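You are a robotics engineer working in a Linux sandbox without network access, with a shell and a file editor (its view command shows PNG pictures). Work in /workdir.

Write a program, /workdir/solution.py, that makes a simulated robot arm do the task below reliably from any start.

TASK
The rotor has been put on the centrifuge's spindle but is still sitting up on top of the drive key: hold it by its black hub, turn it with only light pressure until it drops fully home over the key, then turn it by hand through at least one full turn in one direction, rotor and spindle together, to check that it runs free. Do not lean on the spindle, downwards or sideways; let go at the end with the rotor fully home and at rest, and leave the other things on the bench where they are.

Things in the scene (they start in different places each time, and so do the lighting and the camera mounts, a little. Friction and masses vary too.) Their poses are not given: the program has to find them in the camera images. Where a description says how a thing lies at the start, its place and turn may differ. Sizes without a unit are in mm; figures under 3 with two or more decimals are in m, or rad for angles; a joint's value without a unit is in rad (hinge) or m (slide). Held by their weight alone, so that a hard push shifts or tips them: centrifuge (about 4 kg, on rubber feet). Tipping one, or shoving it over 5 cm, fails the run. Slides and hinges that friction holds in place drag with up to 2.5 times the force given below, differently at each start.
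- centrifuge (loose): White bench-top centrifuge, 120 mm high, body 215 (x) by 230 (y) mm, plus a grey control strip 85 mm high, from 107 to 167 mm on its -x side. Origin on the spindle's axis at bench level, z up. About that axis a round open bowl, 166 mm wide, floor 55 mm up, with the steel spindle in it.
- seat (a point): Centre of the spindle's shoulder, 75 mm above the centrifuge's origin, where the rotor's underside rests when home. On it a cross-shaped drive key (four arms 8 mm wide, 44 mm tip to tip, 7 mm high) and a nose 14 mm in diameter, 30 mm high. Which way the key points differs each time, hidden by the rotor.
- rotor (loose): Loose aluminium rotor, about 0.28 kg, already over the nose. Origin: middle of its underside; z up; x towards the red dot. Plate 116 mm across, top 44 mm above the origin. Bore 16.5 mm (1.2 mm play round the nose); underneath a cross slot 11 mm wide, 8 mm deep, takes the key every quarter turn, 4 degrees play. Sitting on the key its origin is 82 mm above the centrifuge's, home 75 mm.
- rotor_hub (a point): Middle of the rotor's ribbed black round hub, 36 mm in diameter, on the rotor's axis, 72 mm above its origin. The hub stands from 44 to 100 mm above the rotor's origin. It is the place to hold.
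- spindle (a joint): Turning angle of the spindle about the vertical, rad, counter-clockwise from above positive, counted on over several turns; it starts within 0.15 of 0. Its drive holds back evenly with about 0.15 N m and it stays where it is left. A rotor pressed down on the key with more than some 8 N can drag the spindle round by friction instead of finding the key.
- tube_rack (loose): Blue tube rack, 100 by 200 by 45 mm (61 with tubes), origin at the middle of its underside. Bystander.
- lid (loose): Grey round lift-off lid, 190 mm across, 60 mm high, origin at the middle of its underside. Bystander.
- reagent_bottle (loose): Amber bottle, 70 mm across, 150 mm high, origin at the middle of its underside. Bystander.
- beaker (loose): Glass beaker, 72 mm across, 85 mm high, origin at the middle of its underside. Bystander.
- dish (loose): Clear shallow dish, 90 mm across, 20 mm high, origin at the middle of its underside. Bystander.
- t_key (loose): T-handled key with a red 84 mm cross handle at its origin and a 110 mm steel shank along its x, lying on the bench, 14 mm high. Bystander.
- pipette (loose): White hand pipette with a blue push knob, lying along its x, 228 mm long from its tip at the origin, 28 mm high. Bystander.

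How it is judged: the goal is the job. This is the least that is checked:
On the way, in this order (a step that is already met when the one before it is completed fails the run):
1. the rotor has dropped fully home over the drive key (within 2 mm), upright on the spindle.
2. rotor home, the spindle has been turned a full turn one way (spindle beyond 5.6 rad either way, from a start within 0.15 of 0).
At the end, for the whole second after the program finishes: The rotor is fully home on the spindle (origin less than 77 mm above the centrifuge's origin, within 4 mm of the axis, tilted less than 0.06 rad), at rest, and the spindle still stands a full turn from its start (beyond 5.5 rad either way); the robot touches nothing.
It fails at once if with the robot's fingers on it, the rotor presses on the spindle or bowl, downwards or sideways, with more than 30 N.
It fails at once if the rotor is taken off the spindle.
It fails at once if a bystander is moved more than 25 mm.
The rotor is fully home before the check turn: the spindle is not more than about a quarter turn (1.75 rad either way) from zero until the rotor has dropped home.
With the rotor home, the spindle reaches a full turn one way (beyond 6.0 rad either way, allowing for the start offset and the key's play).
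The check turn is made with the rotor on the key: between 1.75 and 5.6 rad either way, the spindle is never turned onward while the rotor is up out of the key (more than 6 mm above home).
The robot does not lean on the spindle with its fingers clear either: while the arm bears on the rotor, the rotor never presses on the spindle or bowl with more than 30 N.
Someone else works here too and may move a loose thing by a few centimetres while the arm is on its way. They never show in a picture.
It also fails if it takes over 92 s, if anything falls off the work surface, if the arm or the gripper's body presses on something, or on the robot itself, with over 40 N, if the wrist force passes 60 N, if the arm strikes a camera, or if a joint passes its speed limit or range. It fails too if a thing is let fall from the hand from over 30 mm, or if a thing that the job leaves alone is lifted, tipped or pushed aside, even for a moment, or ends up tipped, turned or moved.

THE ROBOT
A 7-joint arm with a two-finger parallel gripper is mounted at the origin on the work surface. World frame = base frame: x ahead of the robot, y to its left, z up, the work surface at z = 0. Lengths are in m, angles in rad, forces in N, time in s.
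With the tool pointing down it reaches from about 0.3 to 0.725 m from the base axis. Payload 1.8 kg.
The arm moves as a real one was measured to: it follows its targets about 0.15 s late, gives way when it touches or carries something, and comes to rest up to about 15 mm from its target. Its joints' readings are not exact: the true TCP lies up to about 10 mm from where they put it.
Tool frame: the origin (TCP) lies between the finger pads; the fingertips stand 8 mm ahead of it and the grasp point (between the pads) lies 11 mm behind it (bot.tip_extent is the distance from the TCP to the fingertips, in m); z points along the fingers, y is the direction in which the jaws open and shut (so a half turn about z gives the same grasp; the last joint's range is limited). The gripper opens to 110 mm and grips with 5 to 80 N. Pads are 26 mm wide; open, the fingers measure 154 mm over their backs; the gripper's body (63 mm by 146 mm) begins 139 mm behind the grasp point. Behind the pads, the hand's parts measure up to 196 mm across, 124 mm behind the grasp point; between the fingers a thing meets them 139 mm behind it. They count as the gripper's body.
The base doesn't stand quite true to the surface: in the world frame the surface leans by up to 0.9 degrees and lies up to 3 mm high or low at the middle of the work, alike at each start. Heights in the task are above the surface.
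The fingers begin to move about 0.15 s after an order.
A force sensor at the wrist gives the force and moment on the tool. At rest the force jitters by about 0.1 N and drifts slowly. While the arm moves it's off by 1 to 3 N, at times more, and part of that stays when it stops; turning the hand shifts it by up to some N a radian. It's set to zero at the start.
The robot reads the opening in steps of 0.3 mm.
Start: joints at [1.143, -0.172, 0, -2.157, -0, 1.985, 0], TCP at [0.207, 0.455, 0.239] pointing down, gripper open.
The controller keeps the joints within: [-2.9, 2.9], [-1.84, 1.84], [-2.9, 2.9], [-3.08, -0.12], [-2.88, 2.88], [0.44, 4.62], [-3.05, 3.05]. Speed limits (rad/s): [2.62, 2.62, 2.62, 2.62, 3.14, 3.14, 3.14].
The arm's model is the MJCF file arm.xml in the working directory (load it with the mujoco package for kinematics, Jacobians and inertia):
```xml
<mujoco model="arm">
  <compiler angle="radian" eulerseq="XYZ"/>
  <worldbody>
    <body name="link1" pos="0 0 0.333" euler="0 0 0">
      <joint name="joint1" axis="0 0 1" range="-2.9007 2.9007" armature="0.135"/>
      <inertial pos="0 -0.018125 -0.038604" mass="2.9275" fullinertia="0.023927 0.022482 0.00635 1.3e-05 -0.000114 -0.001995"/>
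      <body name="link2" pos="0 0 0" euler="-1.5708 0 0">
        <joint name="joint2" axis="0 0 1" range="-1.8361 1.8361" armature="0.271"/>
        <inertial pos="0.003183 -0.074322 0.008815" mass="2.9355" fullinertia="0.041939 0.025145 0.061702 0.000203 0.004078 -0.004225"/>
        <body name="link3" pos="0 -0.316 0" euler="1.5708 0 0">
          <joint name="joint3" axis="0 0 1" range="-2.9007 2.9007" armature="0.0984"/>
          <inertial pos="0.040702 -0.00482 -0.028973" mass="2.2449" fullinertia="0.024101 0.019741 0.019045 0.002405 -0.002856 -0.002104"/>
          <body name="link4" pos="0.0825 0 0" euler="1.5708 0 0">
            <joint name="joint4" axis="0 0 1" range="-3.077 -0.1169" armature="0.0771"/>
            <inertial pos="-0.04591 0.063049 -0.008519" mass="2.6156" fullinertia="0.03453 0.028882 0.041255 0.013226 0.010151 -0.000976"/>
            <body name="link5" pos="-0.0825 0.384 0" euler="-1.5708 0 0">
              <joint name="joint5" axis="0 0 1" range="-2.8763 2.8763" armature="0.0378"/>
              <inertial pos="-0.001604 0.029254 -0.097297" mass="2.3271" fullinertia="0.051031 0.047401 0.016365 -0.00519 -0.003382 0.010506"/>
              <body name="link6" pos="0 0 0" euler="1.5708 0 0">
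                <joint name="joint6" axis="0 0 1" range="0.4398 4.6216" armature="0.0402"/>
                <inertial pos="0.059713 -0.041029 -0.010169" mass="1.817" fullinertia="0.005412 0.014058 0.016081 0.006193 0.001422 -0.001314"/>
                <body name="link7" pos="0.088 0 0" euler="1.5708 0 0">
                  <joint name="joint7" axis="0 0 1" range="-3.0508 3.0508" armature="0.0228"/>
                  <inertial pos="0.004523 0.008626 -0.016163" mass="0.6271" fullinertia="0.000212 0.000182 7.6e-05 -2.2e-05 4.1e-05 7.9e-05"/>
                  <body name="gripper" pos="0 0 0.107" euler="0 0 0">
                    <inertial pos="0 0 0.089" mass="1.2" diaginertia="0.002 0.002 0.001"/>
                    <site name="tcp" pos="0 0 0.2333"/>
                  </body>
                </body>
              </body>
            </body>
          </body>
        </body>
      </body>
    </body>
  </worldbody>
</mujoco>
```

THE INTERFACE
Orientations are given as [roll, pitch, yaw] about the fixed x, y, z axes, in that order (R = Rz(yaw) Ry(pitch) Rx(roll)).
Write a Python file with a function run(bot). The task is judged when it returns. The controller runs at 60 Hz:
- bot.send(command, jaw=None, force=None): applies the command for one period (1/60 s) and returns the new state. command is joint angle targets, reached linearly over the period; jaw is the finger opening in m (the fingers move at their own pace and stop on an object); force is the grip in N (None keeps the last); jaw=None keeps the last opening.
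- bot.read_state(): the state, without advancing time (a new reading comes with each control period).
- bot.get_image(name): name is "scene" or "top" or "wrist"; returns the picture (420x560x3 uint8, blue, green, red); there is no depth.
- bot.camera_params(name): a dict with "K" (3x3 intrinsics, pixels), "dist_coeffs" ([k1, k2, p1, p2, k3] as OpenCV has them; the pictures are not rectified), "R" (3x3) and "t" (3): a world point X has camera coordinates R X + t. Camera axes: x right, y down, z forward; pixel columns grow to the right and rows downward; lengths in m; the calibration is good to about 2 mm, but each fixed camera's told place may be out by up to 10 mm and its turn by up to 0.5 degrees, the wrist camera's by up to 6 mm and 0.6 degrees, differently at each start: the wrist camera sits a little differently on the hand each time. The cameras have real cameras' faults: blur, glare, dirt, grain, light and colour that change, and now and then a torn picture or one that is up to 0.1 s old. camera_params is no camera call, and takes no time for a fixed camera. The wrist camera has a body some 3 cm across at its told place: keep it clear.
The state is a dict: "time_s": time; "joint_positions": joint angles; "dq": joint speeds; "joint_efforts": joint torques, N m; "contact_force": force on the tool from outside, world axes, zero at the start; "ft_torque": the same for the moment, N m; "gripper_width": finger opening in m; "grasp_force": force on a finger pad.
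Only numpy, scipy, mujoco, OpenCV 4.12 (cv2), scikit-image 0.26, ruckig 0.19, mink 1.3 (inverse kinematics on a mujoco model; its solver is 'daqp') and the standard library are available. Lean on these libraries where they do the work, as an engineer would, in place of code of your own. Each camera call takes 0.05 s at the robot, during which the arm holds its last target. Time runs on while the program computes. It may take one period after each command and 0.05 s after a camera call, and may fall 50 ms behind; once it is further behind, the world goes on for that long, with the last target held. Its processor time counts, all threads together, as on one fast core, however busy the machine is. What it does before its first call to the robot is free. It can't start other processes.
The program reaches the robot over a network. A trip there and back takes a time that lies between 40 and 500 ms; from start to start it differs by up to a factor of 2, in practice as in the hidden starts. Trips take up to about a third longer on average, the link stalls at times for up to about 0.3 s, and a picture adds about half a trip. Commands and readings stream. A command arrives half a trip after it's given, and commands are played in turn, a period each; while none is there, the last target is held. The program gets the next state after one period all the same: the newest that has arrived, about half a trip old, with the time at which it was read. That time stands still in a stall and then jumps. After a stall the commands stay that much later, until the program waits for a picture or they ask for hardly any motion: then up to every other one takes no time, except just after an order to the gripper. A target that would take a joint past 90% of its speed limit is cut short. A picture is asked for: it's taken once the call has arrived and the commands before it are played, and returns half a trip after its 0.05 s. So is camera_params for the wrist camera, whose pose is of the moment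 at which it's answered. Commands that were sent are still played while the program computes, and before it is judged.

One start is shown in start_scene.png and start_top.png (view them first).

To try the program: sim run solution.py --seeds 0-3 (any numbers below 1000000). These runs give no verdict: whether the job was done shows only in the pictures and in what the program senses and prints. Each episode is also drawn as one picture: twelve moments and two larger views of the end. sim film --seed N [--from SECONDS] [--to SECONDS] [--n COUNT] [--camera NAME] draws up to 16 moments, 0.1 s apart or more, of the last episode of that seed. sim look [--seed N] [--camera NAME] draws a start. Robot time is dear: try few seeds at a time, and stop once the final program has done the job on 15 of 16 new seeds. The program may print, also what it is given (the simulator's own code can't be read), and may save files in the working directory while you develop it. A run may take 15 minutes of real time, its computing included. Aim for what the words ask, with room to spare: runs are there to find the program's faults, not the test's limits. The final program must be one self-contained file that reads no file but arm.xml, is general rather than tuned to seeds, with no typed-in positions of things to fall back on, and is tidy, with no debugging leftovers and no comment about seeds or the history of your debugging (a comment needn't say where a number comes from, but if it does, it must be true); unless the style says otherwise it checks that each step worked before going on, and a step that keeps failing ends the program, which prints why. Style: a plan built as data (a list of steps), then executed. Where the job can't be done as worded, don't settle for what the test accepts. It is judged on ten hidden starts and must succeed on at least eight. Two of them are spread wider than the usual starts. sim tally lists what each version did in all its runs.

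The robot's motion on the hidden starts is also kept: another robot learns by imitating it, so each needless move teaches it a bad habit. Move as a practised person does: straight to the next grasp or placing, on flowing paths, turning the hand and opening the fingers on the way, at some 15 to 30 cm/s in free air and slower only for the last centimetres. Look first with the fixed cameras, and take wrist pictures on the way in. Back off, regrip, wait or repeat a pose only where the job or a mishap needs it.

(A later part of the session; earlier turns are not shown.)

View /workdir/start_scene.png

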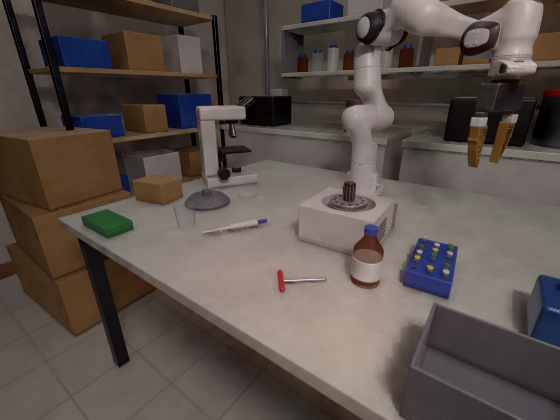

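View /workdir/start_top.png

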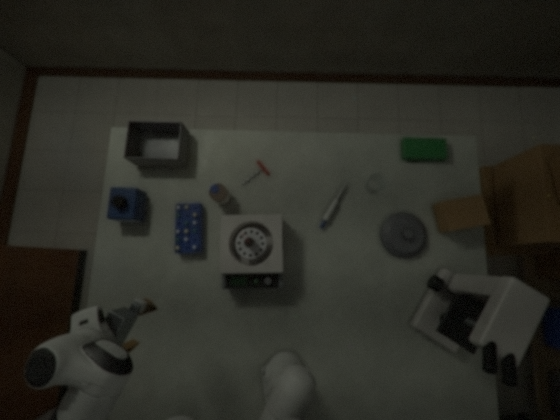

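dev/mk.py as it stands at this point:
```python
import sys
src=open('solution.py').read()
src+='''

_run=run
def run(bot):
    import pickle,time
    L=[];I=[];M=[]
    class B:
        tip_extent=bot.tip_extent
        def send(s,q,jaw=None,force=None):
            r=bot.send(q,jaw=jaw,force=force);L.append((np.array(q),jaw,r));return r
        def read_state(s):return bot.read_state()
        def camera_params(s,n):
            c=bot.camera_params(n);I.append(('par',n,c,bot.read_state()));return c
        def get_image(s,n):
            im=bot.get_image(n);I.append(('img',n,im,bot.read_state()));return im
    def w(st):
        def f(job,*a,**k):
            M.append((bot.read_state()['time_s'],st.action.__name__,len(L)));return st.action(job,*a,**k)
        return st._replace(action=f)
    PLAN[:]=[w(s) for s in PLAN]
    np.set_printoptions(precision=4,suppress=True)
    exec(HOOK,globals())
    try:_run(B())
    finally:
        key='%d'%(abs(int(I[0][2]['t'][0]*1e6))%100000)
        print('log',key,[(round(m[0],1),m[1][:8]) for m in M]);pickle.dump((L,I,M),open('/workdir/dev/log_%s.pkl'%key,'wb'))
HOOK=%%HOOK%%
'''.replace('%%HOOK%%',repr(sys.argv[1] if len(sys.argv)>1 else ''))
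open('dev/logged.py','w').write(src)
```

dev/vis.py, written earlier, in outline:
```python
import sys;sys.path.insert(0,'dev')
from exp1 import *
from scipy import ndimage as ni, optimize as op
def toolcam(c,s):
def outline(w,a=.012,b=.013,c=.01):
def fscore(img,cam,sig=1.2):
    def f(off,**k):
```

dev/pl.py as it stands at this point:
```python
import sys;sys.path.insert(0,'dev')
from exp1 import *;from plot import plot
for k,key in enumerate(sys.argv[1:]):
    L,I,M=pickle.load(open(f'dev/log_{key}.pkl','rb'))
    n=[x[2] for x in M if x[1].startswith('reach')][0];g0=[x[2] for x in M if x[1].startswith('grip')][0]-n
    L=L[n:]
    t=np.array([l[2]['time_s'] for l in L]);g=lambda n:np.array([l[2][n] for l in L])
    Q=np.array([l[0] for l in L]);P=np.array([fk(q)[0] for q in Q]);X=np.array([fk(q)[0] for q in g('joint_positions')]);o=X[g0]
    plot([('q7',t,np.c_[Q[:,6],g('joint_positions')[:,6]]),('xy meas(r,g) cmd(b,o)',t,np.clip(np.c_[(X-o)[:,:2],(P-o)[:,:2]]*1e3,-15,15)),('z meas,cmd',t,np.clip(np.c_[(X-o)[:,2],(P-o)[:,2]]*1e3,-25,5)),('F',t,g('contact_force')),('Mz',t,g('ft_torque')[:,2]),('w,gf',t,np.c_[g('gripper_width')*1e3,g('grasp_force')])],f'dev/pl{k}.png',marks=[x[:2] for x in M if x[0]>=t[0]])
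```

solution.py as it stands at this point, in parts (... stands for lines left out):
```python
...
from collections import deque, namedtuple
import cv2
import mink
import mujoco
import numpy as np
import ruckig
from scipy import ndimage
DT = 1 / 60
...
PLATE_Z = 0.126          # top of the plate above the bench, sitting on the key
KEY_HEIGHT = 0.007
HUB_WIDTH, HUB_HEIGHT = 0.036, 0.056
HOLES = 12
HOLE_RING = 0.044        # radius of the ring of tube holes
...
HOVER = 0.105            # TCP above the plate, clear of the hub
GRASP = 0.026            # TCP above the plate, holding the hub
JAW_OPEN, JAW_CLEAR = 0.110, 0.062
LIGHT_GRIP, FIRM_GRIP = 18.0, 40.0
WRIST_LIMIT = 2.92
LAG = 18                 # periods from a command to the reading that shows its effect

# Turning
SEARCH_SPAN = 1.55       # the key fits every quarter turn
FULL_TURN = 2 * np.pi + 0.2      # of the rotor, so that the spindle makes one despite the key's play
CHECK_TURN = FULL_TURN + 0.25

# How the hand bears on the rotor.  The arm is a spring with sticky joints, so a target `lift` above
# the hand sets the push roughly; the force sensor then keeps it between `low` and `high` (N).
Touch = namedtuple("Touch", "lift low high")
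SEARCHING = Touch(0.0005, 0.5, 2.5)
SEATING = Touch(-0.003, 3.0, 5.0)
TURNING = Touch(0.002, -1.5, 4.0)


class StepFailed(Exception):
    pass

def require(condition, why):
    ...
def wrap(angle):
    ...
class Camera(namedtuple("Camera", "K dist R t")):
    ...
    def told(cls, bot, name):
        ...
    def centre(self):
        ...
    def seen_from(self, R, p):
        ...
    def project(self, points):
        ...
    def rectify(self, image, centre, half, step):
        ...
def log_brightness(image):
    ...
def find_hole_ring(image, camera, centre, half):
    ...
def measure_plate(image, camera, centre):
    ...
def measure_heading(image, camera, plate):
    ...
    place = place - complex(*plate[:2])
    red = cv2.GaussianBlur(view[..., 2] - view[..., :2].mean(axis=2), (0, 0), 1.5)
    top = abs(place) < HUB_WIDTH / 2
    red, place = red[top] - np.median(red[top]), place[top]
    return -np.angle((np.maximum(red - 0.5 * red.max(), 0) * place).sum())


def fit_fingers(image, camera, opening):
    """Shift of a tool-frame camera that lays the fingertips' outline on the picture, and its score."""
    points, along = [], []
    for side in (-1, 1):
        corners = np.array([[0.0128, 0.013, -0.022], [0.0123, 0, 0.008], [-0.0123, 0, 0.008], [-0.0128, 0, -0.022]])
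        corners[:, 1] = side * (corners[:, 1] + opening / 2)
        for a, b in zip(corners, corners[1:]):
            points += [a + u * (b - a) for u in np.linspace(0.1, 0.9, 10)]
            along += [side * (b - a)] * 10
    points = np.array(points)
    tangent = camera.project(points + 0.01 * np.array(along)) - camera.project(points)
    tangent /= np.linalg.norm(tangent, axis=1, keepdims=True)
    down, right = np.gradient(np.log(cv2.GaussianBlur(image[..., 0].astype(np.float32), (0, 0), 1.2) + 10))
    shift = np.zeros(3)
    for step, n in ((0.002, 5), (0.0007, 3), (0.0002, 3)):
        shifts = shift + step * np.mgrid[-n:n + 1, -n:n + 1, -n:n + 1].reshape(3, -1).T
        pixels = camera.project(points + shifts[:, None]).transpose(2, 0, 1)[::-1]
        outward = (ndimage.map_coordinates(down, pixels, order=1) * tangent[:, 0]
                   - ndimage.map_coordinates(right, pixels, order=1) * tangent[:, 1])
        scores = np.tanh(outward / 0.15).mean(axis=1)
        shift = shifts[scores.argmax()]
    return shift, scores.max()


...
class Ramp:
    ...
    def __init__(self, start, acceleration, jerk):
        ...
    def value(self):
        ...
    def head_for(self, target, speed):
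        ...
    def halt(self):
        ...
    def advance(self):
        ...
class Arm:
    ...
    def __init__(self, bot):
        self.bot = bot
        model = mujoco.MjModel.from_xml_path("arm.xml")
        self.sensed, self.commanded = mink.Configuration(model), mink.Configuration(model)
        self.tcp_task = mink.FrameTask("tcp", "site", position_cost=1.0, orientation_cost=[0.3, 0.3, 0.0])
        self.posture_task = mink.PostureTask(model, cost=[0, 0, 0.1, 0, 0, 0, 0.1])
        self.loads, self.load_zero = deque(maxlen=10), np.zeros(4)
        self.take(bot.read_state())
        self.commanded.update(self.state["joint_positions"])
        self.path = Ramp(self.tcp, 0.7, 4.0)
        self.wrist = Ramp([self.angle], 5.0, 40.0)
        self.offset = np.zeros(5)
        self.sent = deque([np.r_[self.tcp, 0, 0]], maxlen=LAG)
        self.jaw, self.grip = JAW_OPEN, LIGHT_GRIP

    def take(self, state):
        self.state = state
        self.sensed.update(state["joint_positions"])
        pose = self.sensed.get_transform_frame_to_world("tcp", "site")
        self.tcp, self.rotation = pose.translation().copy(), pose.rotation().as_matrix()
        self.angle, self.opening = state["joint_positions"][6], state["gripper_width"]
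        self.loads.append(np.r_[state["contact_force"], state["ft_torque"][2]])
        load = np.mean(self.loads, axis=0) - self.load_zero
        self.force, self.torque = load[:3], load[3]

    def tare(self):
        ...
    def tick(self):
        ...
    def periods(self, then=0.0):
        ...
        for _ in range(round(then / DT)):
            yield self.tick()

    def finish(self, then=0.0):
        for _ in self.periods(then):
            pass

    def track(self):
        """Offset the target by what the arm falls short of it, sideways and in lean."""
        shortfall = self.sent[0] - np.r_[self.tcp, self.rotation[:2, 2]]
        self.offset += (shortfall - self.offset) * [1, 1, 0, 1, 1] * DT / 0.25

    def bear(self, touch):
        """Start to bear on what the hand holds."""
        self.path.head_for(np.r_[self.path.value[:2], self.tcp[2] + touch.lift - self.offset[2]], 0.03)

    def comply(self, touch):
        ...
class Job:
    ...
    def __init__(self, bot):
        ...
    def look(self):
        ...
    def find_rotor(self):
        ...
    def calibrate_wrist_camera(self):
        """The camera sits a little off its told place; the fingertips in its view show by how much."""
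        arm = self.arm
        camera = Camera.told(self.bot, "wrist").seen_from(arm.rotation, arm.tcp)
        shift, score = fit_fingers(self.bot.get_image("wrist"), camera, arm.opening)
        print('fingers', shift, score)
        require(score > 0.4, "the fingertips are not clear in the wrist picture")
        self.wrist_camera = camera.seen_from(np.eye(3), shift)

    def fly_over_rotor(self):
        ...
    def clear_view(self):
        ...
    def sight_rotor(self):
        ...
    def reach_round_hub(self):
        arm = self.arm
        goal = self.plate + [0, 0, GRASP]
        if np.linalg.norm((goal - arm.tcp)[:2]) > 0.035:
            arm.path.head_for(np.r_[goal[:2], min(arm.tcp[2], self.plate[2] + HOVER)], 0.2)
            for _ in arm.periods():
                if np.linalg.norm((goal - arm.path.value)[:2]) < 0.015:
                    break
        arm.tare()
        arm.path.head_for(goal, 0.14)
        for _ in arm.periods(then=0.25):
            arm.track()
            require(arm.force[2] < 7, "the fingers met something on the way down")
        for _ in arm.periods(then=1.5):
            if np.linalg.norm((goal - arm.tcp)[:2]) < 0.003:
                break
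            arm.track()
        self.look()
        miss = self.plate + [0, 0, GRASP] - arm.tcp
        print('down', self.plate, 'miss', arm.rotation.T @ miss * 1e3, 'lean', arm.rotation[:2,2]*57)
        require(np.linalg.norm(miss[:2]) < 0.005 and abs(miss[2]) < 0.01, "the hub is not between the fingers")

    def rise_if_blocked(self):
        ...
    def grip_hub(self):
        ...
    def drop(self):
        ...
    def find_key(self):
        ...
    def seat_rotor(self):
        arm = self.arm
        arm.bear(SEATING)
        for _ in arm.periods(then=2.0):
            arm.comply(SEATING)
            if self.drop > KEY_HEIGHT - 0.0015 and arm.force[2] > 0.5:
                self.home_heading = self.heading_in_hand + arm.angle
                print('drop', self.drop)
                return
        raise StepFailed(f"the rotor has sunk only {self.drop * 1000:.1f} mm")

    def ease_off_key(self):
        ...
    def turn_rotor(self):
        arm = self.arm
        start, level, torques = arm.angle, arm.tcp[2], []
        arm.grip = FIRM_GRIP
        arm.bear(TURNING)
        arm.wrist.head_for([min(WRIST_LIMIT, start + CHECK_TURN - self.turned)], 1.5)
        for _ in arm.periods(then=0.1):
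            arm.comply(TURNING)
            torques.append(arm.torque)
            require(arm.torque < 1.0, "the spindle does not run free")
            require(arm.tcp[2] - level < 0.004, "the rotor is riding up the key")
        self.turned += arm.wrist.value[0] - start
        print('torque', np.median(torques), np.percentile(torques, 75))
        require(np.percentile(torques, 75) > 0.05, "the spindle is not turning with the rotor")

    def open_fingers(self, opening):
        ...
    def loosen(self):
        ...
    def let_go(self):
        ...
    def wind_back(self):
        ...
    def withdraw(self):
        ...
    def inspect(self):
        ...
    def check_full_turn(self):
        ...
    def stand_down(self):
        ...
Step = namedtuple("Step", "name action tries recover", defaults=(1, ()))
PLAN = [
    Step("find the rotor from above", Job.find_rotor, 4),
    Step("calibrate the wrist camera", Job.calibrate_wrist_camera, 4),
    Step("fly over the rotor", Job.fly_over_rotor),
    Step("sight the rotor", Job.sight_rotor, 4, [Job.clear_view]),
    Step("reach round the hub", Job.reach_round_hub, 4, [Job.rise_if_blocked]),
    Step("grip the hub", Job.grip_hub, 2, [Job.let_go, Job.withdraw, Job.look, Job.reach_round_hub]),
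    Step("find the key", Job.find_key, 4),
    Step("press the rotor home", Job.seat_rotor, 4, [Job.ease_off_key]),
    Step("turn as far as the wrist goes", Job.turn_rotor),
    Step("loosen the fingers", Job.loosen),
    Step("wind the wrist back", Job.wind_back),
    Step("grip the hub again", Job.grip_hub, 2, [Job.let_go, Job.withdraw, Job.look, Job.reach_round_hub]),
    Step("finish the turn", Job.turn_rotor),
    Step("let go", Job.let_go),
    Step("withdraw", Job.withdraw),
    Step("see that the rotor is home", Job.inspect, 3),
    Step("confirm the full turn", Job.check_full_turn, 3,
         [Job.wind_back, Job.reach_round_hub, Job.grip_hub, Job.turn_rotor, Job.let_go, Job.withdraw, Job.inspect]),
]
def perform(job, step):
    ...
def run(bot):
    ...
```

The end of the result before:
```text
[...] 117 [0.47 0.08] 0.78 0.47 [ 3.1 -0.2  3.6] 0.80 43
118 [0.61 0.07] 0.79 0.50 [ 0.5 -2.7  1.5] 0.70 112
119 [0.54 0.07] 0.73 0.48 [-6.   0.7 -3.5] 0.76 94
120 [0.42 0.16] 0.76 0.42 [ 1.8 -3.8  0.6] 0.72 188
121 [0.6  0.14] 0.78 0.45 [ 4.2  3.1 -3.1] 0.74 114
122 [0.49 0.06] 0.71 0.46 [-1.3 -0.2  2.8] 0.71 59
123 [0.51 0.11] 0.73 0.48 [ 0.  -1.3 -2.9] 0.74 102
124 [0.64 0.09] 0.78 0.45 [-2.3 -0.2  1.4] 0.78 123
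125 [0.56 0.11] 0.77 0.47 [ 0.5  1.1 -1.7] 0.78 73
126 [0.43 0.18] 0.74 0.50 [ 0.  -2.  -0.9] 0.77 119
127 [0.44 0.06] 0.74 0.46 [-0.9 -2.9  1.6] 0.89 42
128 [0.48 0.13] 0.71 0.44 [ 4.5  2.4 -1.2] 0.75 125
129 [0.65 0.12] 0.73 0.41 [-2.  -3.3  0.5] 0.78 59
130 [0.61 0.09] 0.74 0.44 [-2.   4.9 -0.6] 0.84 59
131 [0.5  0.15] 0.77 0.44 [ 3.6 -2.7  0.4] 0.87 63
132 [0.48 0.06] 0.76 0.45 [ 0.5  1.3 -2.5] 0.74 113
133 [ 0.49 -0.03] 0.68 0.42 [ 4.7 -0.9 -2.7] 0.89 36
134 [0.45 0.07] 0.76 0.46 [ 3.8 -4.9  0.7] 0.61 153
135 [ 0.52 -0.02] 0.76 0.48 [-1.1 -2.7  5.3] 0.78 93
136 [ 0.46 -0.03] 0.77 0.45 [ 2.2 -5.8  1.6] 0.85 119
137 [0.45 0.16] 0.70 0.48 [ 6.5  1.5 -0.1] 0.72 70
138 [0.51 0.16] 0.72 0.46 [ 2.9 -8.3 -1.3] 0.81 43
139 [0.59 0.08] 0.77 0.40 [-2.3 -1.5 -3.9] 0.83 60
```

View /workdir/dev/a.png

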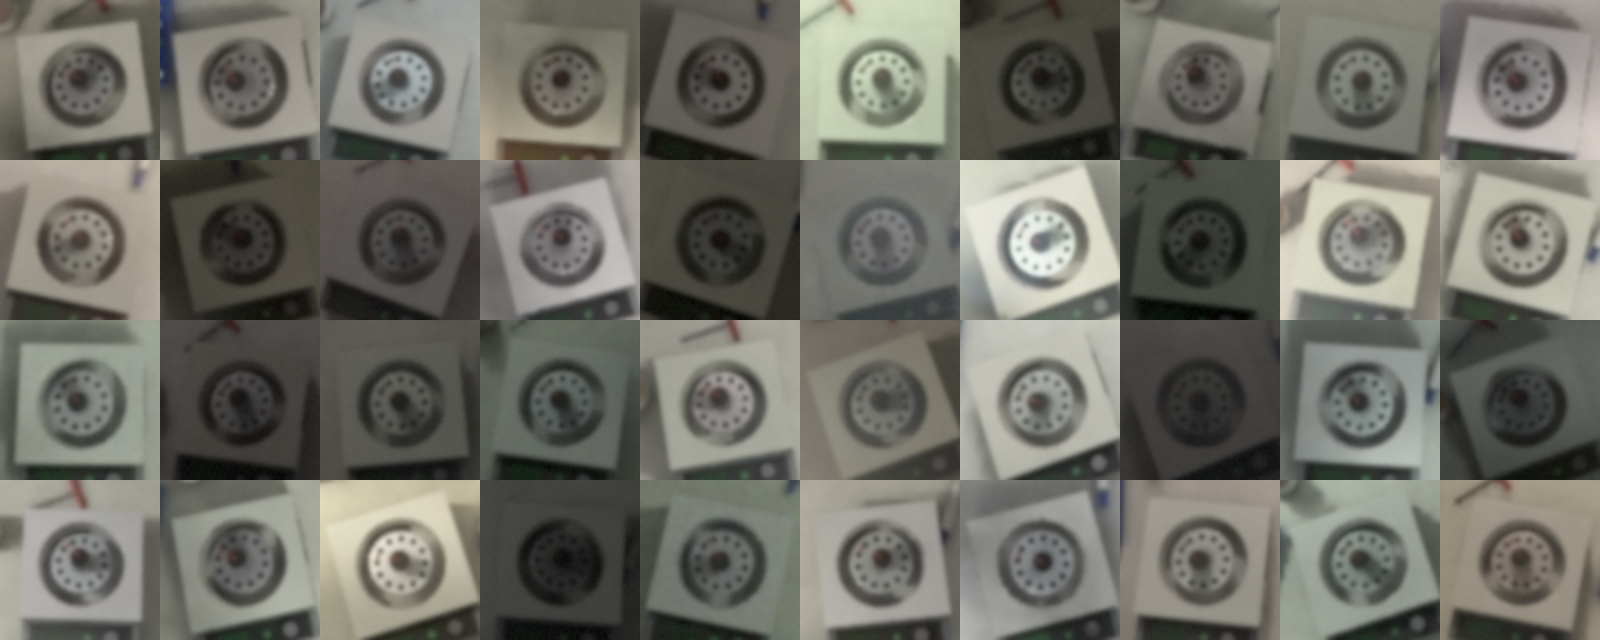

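```bash
cd /workdir; cat > dev/edit2.py <<'E'
s=open('solution.py').read()
def rep(a,b):
    global s
    assert s.count(a)==1,a
    s=s.replace(a,b)
rep("CHECK_TURN = FULL_TURN + 0.25","CHECK_TURN = FULL_TURN + 0.5     # of the wrist, which lags a little while the hub creeps in the pads")
rep("SEATING = Touch(-0.003, 3.0, 5.0)","SEATING = Touch(-0.002, 3.0, 5.0)")
rep('''    def track(self):
        """Offset the target by what the arm falls short of it, sideways and in lean."""
        shortfall = self.sent[0] - np.r_[self.tcp, self.rotation[:2, 2]]
        self.offset += (shortfall - self.offset) * [1, 1, 0, 1, 1] * DT / 0.25
''','''    def track(self, most):
        """Offset the target by what the arm falls short of it, in lean and by up to `most` sideways."""
        if self.fresh:
            shortfall = self.sent[0] - np.r_[self.tcp, self.rotation[:2, 2]]
            self.offset += (shortfall - self.offset) * [1, 1, 0, 1, 1] * DT / 0.25
            self.offset[:2] *= most / max(most, np.linalg.norm(self.offset[:2]))
''')
rep('''        self.take(bot.read_state())
        self.commanded''','''        self.state = bot.read_state()
        self.take(self.state)
        self.commanded''')
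rep('''        self.state = state
''','''        self.fresh = state["time_s"] > self.state["time_s"]
        self.state = state
''')
rep('''            arm.track()
            require''','''            arm.track(0.006)
            require''')
rep('''            if np.linalg.norm((goal - arm.tcp)[:2]) < 0.003:
                break
            arm.track()
''','''            if np.linalg.norm((goal - arm.tcp)[:2]) < 0.0035:
                break
            arm.track(0.015)
''')
rep('''        arm.bear(SEATING)
''','''        arm.grip = FIRM_GRIP
        arm.bear(SEATING)
''')
rep('''            if self.drop > KEY_HEIGHT - 0.0015 and arm.force[2] > 0.5:
''','''            to_go = KEY_HEIGHT - self.drop
            if to_go < 0.0003 or (to_go < 0.0015 and arm.force[2] > 2.5):
''')
rep('''start, level, torques = arm.angle, arm.tcp[2], []''','''start, level, drag = arm.angle, arm.tcp[2], 0.0''')
rep('''            torques.append(arm.torque)
            require(arm.torque < 1.0,''','''            drag = max(drag, arm.torque)
            require(drag < 1.0,''')
rep('''        print('torque', np.median(torques), np.percentile(torques, 75))
        require(np.percentile(torques, 75) > 0.05,''','''        print('torque', drag)
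        require(drag > 0.08,''')
open('solution.py','w').write(s)
E
python dev/edit2.py
python dev/mk.py '
_f=PLAN[0].action
def _g(job):
    _f(job);a=job.plate[0]*2000;job.plate=job.plate+0.055*np.array([np.cos(a),np.sin(a),0]);print("displaced",job.plate)
PLAN[0]=PLAN[0]._replace(action=_g)
' && sim run dev/logged.py --seeds 5-8
python dev/mk.py '
_f=PLAN[6].action;_n=[0]
def _g(job):
    global SEARCHING
    SEARCHING=Touch(0.010,-4,-2.5) if not _n[0] else Touch(0.0005,0.5,2.5)
    _n[0]+=1;_f(job)
PLAN[6]=PLAN[6]._replace(action=_g)
' && sim run dev/logged.py --seeds 9
```

```text
seed 5: ran (19.05 s, 0.05 s of it while the program computed)
  peaks (forces smoothed over 0.04 s; joint_speed as a share of its limit): {'wrist_N': 7.91, 'joint_speed': 0.69}
  printed:
    top [0.607 0.049 0.126] 0.77684385
    displaced [0.6193 0.1026 0.126 ]
    fingers [0.0047 0.0007 0.0011] 0.919172490024989
    look [0.6133 0.0456 0.126 ] 0.635316
    hover [0.6134 0.0448 0.1294] [0.6219 0.1014 0.225 ]
    look [0.6134 0.0418 0.1294] 0.6440074
    down [0.6131 0.0434 0.1294] miss [-1.2738 -1.0743 -3.4645] lean [ 0.3546 -0.0825]
    width 0.03393
    drop 0.0067559733113135845
    torque 0.3178420910356825
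    width 0.03393
    torque 0.30037391675695263
    look [0.6101 0.0434 0.1294] 0.67830753
    sunk 0.008470709972256463 slip 0.08050954933775856
    Done: the rotor is home and was then turned 394 degrees.
    log 50146 [(0.0, 'find_rot'), (0.1, 'calibrat'), (0.6, 'fly_over'), (3.1, 'sight_ro'), (3.3, 'reach_ro'), (5.2, 'grip_hub'), (5.7, 'find_key'), (7.6, 'seat_rot'), (8.1, 'turn_rot'), (11.9, 'loosen'), (12.2, 'wind_bac'), (13.7, 'grip_hub'), (14.1, 'turn_rot'), (16.0, 'let_go'), (16.4, 'withdraw'), (17.5, 'inspect'), (17.7, 'check_fu')]
seed 6: ran (19.93 s, 0.1 s of it while the program computed)
  peaks (forces smoothed over 0.04 s; joint_speed as a share of its limit): {'wrist_N': 8.1, 'joint_speed': 0.7}
  printed:
    top [0.55  0.049 0.126] 0.760926
    displaced [0.5997 0.0726 0.126 ]
    fingers [ 0.      0.0011 -0.0052] 0.808448843710549
    look [0.5577 0.0456 0.126 ] 0.6910041
    hover [0.5574 0.0442 0.1287] [0.6024 0.0709 0.2248]
    look [0.5574 0.0442 0.1287] 0.66488725
    down [0.5562 0.0433 0.1297] miss [-0.1326 -1.163  -5.2588] lean [ 0.343  -0.0164]
    width 0.03393
    drop 0.006753623642525686
    torque 0.2255345698577031
    width 0.03393
    torque 0.2293418179930699
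    look [0.5532 0.0433 0.1297] 0.69619226
    sunk 0.00825037390788147 slip 0.17222175911175341
    Done: the rotor is home and was then turned 389 degrees.
    log 35543 [(0.0, 'find_rot'), (0.1, 'calibrat'), (0.5, 'fly_over'), (3.0, 'sight_ro'), (3.3, 'reach_ro'), (5.1, 'grip_hub'), (5.6, 'find_key'), (8.0, 'seat_rot'), (8.5, 'turn_rot'), (12.1, 'loosen'), (12.4, 'wind_bac'), (14.1, 'grip_hub'), (14.5, 'turn_rot'), (16.6, 'let_go'), (17.2, 'withdraw'), (18.4, 'inspect'), (18.5, 'check_fu')]
seed 7: ran (20.12 s)
  peaks (forces smoothed over 0.04 s; joint_speed as a share of its limit): {'wrist_N': 9.2, 'joint_speed': 0.7}
  printed:
    top [0.457 0.022 0.126] 0.7424639
    displaced [0.4031 0.0331 0.126 ]
    fingers [ 0.     -0.002  -0.0027] 0.7611078569788277
    look [0.4661 0.0211 0.126 ] 0.660669
    hover [0.4655 0.0204 0.1275] [0.3953 0.034  0.2269]
    look [0.4655 0.0204 0.1275] 0.66757125
    down [0.4647 0.019  0.1284] miss [ 2.2181 -3.3905 -5.1157] lean [-0.2083  0.1021]
    width 0.034191
    drop 0.006731585691686609
    torque 0.2771798968539369
    width 0.03393
    torque 0.24206891567645014
    look [0.4617 0.019  0.1284] 0.67516345
    sunk 0.007117507998525008 slip 0.15315218609167758
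    Done: the rotor is home and was then turned 390 degrees.
    log 70547 [(0.0, 'find_rot'), (0.2, 'calibrat'), (0.5, 'fly_over'), (2.9, 'sight_ro'), (3.2, 'reach_ro'), (5.1, 'grip_hub'), (5.6, 'find_key'), (8.1, 'seat_rot'), (8.6, 'turn_rot'), (12.2, 'loosen'), (12.7, 'wind_bac'), (14.3, 'grip_hub'), (14.9, 'turn_rot'), (16.9, 'let_go'), (17.4, 'withdraw'), (18.5, 'inspect'), (18.8, 'check_fu')]
seed 8: ran (18.64 s, 0.05 s of it while the program computed)
  peaks (forces smoothed over 0.04 s; joint_speed as a share of its limit): {'wrist_N': 8.26, 'joint_speed': 0.69}
  printed:
    top [0.409 0.205 0.126] 0.7185375
    displaced [0.4296 0.256  0.126 ]
    fingers [-0.0013 -0.0025 -0.0027] 0.4560907169913015
    look [0.4116 0.205  0.126 ] 0.7015614
    hover [0.413  0.204  0.1265] [0.4233 0.2531 0.2272]
    look [0.413  0.204  0.1265] 0.618565
    down [0.4115 0.205  0.1267] miss [-0.0793  1.0819 -4.6654] lean [0.2976 0.2349]
    width 0.03393
    drop 0.006842968810108763
    torque 0.31151705386819617
    width 0.03393
    torque 0.30806935097313864
    look [0.4115 0.205  0.1267] 0.66309655
    sunk 0.007064086175308071 slip 0.1682799333065308
    Done: the rotor is home and was then turned 389 degrees.
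    log 49513 [(0.0, 'find_rot'), (0.2, 'calibrat'), (0.5, 'fly_over'), (2.7, 'sight_ro'), (3.1, 'reach_ro'), (4.9, 'grip_hub'), (5.4, 'find_key'), (6.9, 'seat_rot'), (7.5, 'turn_rot'), (11.4, 'loosen'), (11.8, 'wind_bac'), (13.3, 'grip_hub'), (13.8, 'turn_rot'), (15.5, 'let_go'), (15.9, 'withdraw'), (17.0, 'inspect'), (17.2, 'check_fu')]
seed 5 drawn, picture: /workdir/pics/film_21_5.png
seed 6 drawn, picture: /workdir/pics/film_21_6.png
seed 7 drawn, picture: /workdir/pics/film_21_7.png
seed 8 drawn, picture: /workdir/pics/film_21_8.png
4 run
seed 9: ran (23.78 s, 0.05 s of it while the program computed)
  peaks (forces smoothed over 0.04 s; joint_speed as a share of its limit): {'wrist_N': 8.36, 'joint_speed': 0.69}
  printed:
    top [0.478 0.085 0.126] 0.7419654
    fingers [ 0.0007  0.002  -0.0022] 0.7396198665831021
    look [0.472 0.076 0.126] 0.74105054
    hover [0.4714 0.0772 0.1288] [0.4723 0.0856 0.2266]
    look [0.4714 0.0772 0.1288] 0.6823792
    down [0.4719 0.077  0.1281] miss [ 0.7992 -1.1192 -3.4535] lean [-0.0034  0.1006]
    width 0.03393
    find the key, try 1 of 4: the rotor did not sink over the key
    drop 0.006892345438033354
    torque 0.25396662976584367
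    width 0.033669
    torque 0.2172410185400716
    look [0.4689 0.074  0.1281] 0.710083
    sunk 0.008378277429943126 slip 0.24693157806413346
    Done: the rotor is home and was then turned 385 degrees.
    log 16799 [(0.0, 'find_rot'), (0.2, 'calibrat'), (0.6, 'fly_over'), (2.9, 'sight_ro'), (3.1, 'reach_ro'), (4.6, 'grip_hub'), (5.1, 'find_key'), (9.0, 'find_key'), (12.0, 'seat_rot'), (12.7, 'turn_rot'), (16.7, 'loosen'), (17.1, 'wind_bac'), (18.5, 'grip_hub'), (18.9, 'turn_rot'), (20.6, 'let_go'), (21.0, 'withdraw'), (22.1, 'inspect'), (22.4, 'check_fu')]
seed 9 drawn, picture: /workdir/pics/film_22_9.png
1 run
```

```bash
cd /workdir; cat > dev/t2.py <<'E'
import sys;sys.path.insert(0,'dev');sys.path.insert(0,'.')
from vis import *
L,I,M=pickle.load(open('dev/log_49513.pkl','rb'))
ims=[i[2] for i in I if i[0]=='img' and i[1]=='wrist'];c=[i for i in I if i[0]=='par' and i[1]=='wrist'][0]
im=ims[0].copy()
for u in project(toolcam(c[2],c[3]),outline(.1104,.0123,.0128,.013)[0]+[-0.0013,-0.0025,-0.0027])[::2]:im[int(u[1]+.5),int(u[0]+.5)]=(0,255,0)
cv2.imwrite('dev/a.png',cv2.resize(np.vstack([np.hstack([im,ims[1]]),np.hstack(ims[2:4])]),None,fx=1.4,fy=1.4))
E
python dev/t2.py; python dev/pl.py 16799
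```

View /workdir/dev/a.png

View /workdir/dev/pl0.png

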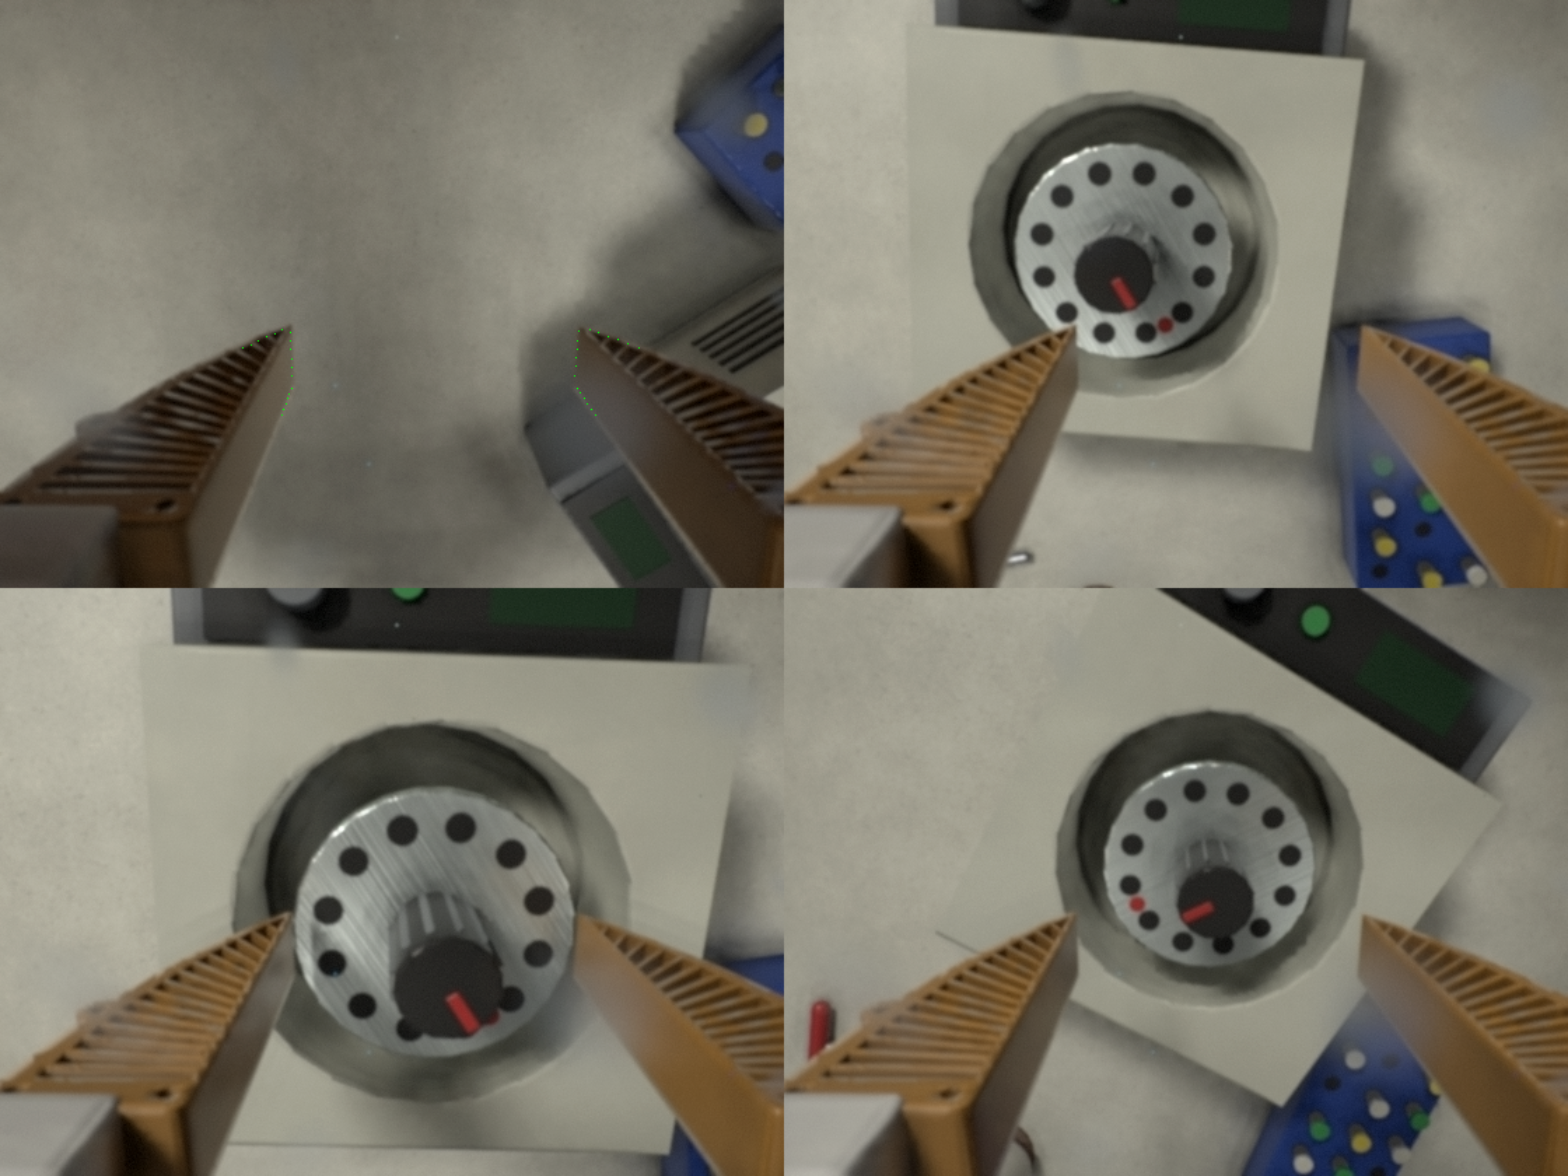

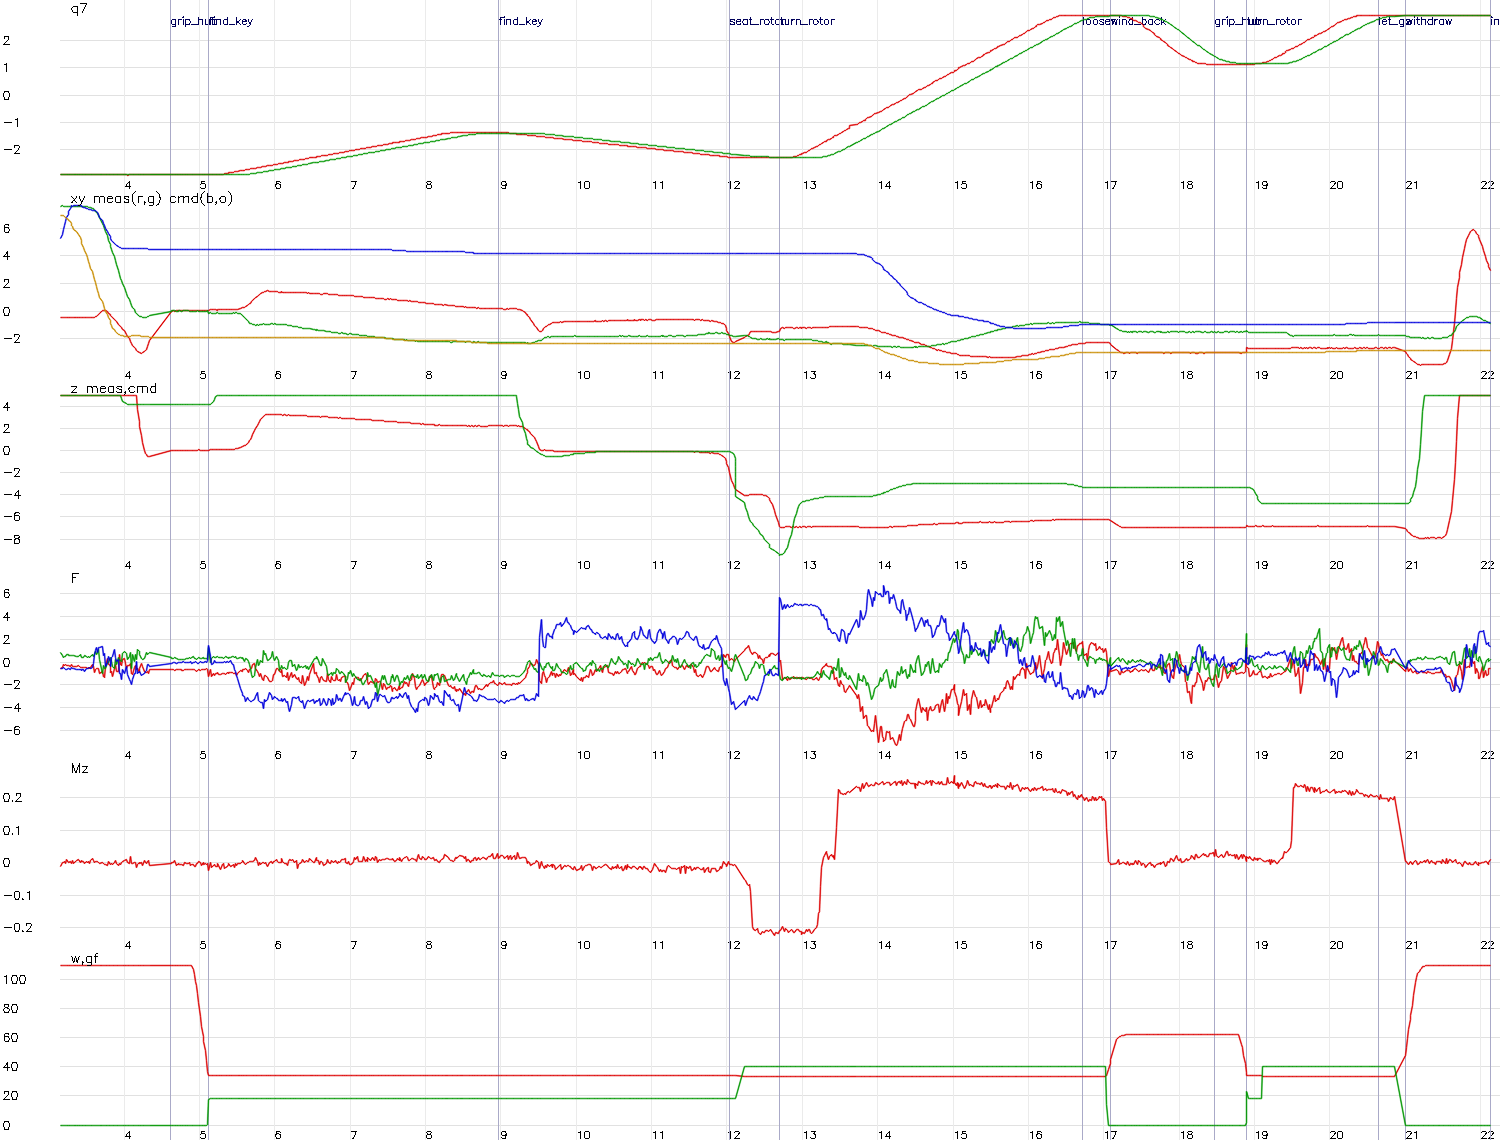

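```bash
cd /workdir; cat > dev/t3.py <<'E'
import sys;sys.path.insert(0,'dev');sys.path.insert(0,'.')
from vis import *
import solution as S,inspect
np.set_printoptions(precision=1)
src=inspect.getsource(S.fit_fingers)
old="np.log(cv2.GaussianBlur(image[..., 0].astype(np.float32), (0, 0), 1.2) + 10)"
F=[]
for lam in(0,1,2):
    ns=dict(vars(S));exec(src.replace(old,f"np.log(cv2.GaussianBlur(image.astype(np.float32), (0, 0), 1.2) + 10)@[1+{lam},0,-{lam}]"),ns);F.append(ns['fit_fingers'])
C=lambda c:S.Camera(c['K'],c['dist_coeffs'],c['R'],c['t'])
for f in sorted(glob.glob('dev/log_*')):
    L,I,M=pickle.load(open(f,'rb'))
    ims=[i[2] for i in I if i[0]=='img' and i[1]=='wrist'];c=[i for i in I if i[0]=='par' and i[1]=='wrist'][0];cam=C(toolcam(c[2],c[3]))
    r0=F[0](ims[0],cam,.1104)[0];o=''
    for g in F:
        for im in ims[:2]:
            a,s=g(im,cam,.1104);o+='%18s %.2f'%((a-r0)*1e3,s)
        o+=' |'
    print(f[8:13],o)
E
python dev/t3.py
```

```text
13998         [0. 0. 0.] 0.79  [ 0.  -0.2 -0.7] 0.79 |  [ 0.1  0.  -0.2] 0.90  [ 0.  -0.2 -0.7] 0.88 |  [ 0.3  0.  -0.5] 0.96  [ 0.  -0.2 -0.7] 0.92 |
16799         [0. 0. 0.] 0.74  [ 0.6 -0.9 -3.8] 0.59 |  [ 0.2  0.  -0.5] 0.87  [ 0.4 -0.6 -3.1] 0.73 |  [ 0.2  0.  -0.7] 0.93  [ 0.2 -0.5 -2.5] 0.82 |
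22597         [0. 0. 0.] 0.90  [-0.7  0.  -0.5] 0.76 |     [0.  0.  0.2] 0.96  [-0.6  0.  -1.1] 0.89 |  [ 0.3  0.2 -0.8] 0.98  [-0.4  0.  -1.7] 0.94 |
35543         [0. 0. 0.] 0.81  [-0.4 -0.2 -0.8] 0.59 |  [ 0.   0.  -0.2] 0.89  [-0.4 -0.2 -0.8] 0.71 |  [ 0.   0.  -0.4] 0.93  [-0.4  0.  -0.2] 0.79 |
48164         [0. 0. 0.] 0.75  [ 0.  -0.3 -1.4] 0.72 |  [ 0.2  0.  -0.5] 0.86  [ 0.  -0.3 -0.9] 0.82 |  [ 0.2  0.  -0.5] 0.92  [ 0.  -0.3 -0.7] 0.88 |
49513         [0. 0. 0.] 0.46  [-2.5 -0.8  8. ] 0.41 |  [ 0.2  0.  -0.4] 0.56  [-0.2  0.3 -1.2] 0.61 |  [ 0.2  0.  -0.4] 0.64  [-1.4 -0.4  3.4] 0.77 |
50146         [0. 0. 0.] 0.92  [ 0.  -0.7 -3.6] 0.62 |        [0. 0. 0.] 0.98  [ 0.2 -0.7 -3.8] 0.78 |  [ 0.2  0.  -0.4] 0.99  [-1.2  1.1  4.6] 0.88 |
5333.         [0. 0. 0.] 0.75  [ 0.4 -0.9 -3. ] 0.58 |  [ 0.   0.  -0.4] 0.88  [ 0.2 -0.7 -3.1] 0.72 |  [ 0.   0.  -0.6] 0.94  [ 0.2 -0.7 -3.3] 0.80 |
58339         [0. 0. 0.] 0.84  [ 0.6  0.  -6.3] 0.45 |  [ 0.1  0.  -0.4] 0.92  [ 0.4 -0.4 -5. ] 0.56 |  [ 0.1  0.  -0.8] 0.96  [ 0.  -0.4 -2.4] 0.68 |
70547         [0. 0. 0.] 0.76  [-0.2 -0.2  0.5] 0.74 |  [ 0.   0.2 -0.2] 0.87     [0.  0.  0.4] 0.81 |  [ 0.   0.2 -0.4] 0.94     [0.  0.  0.4] 0.87 |
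```

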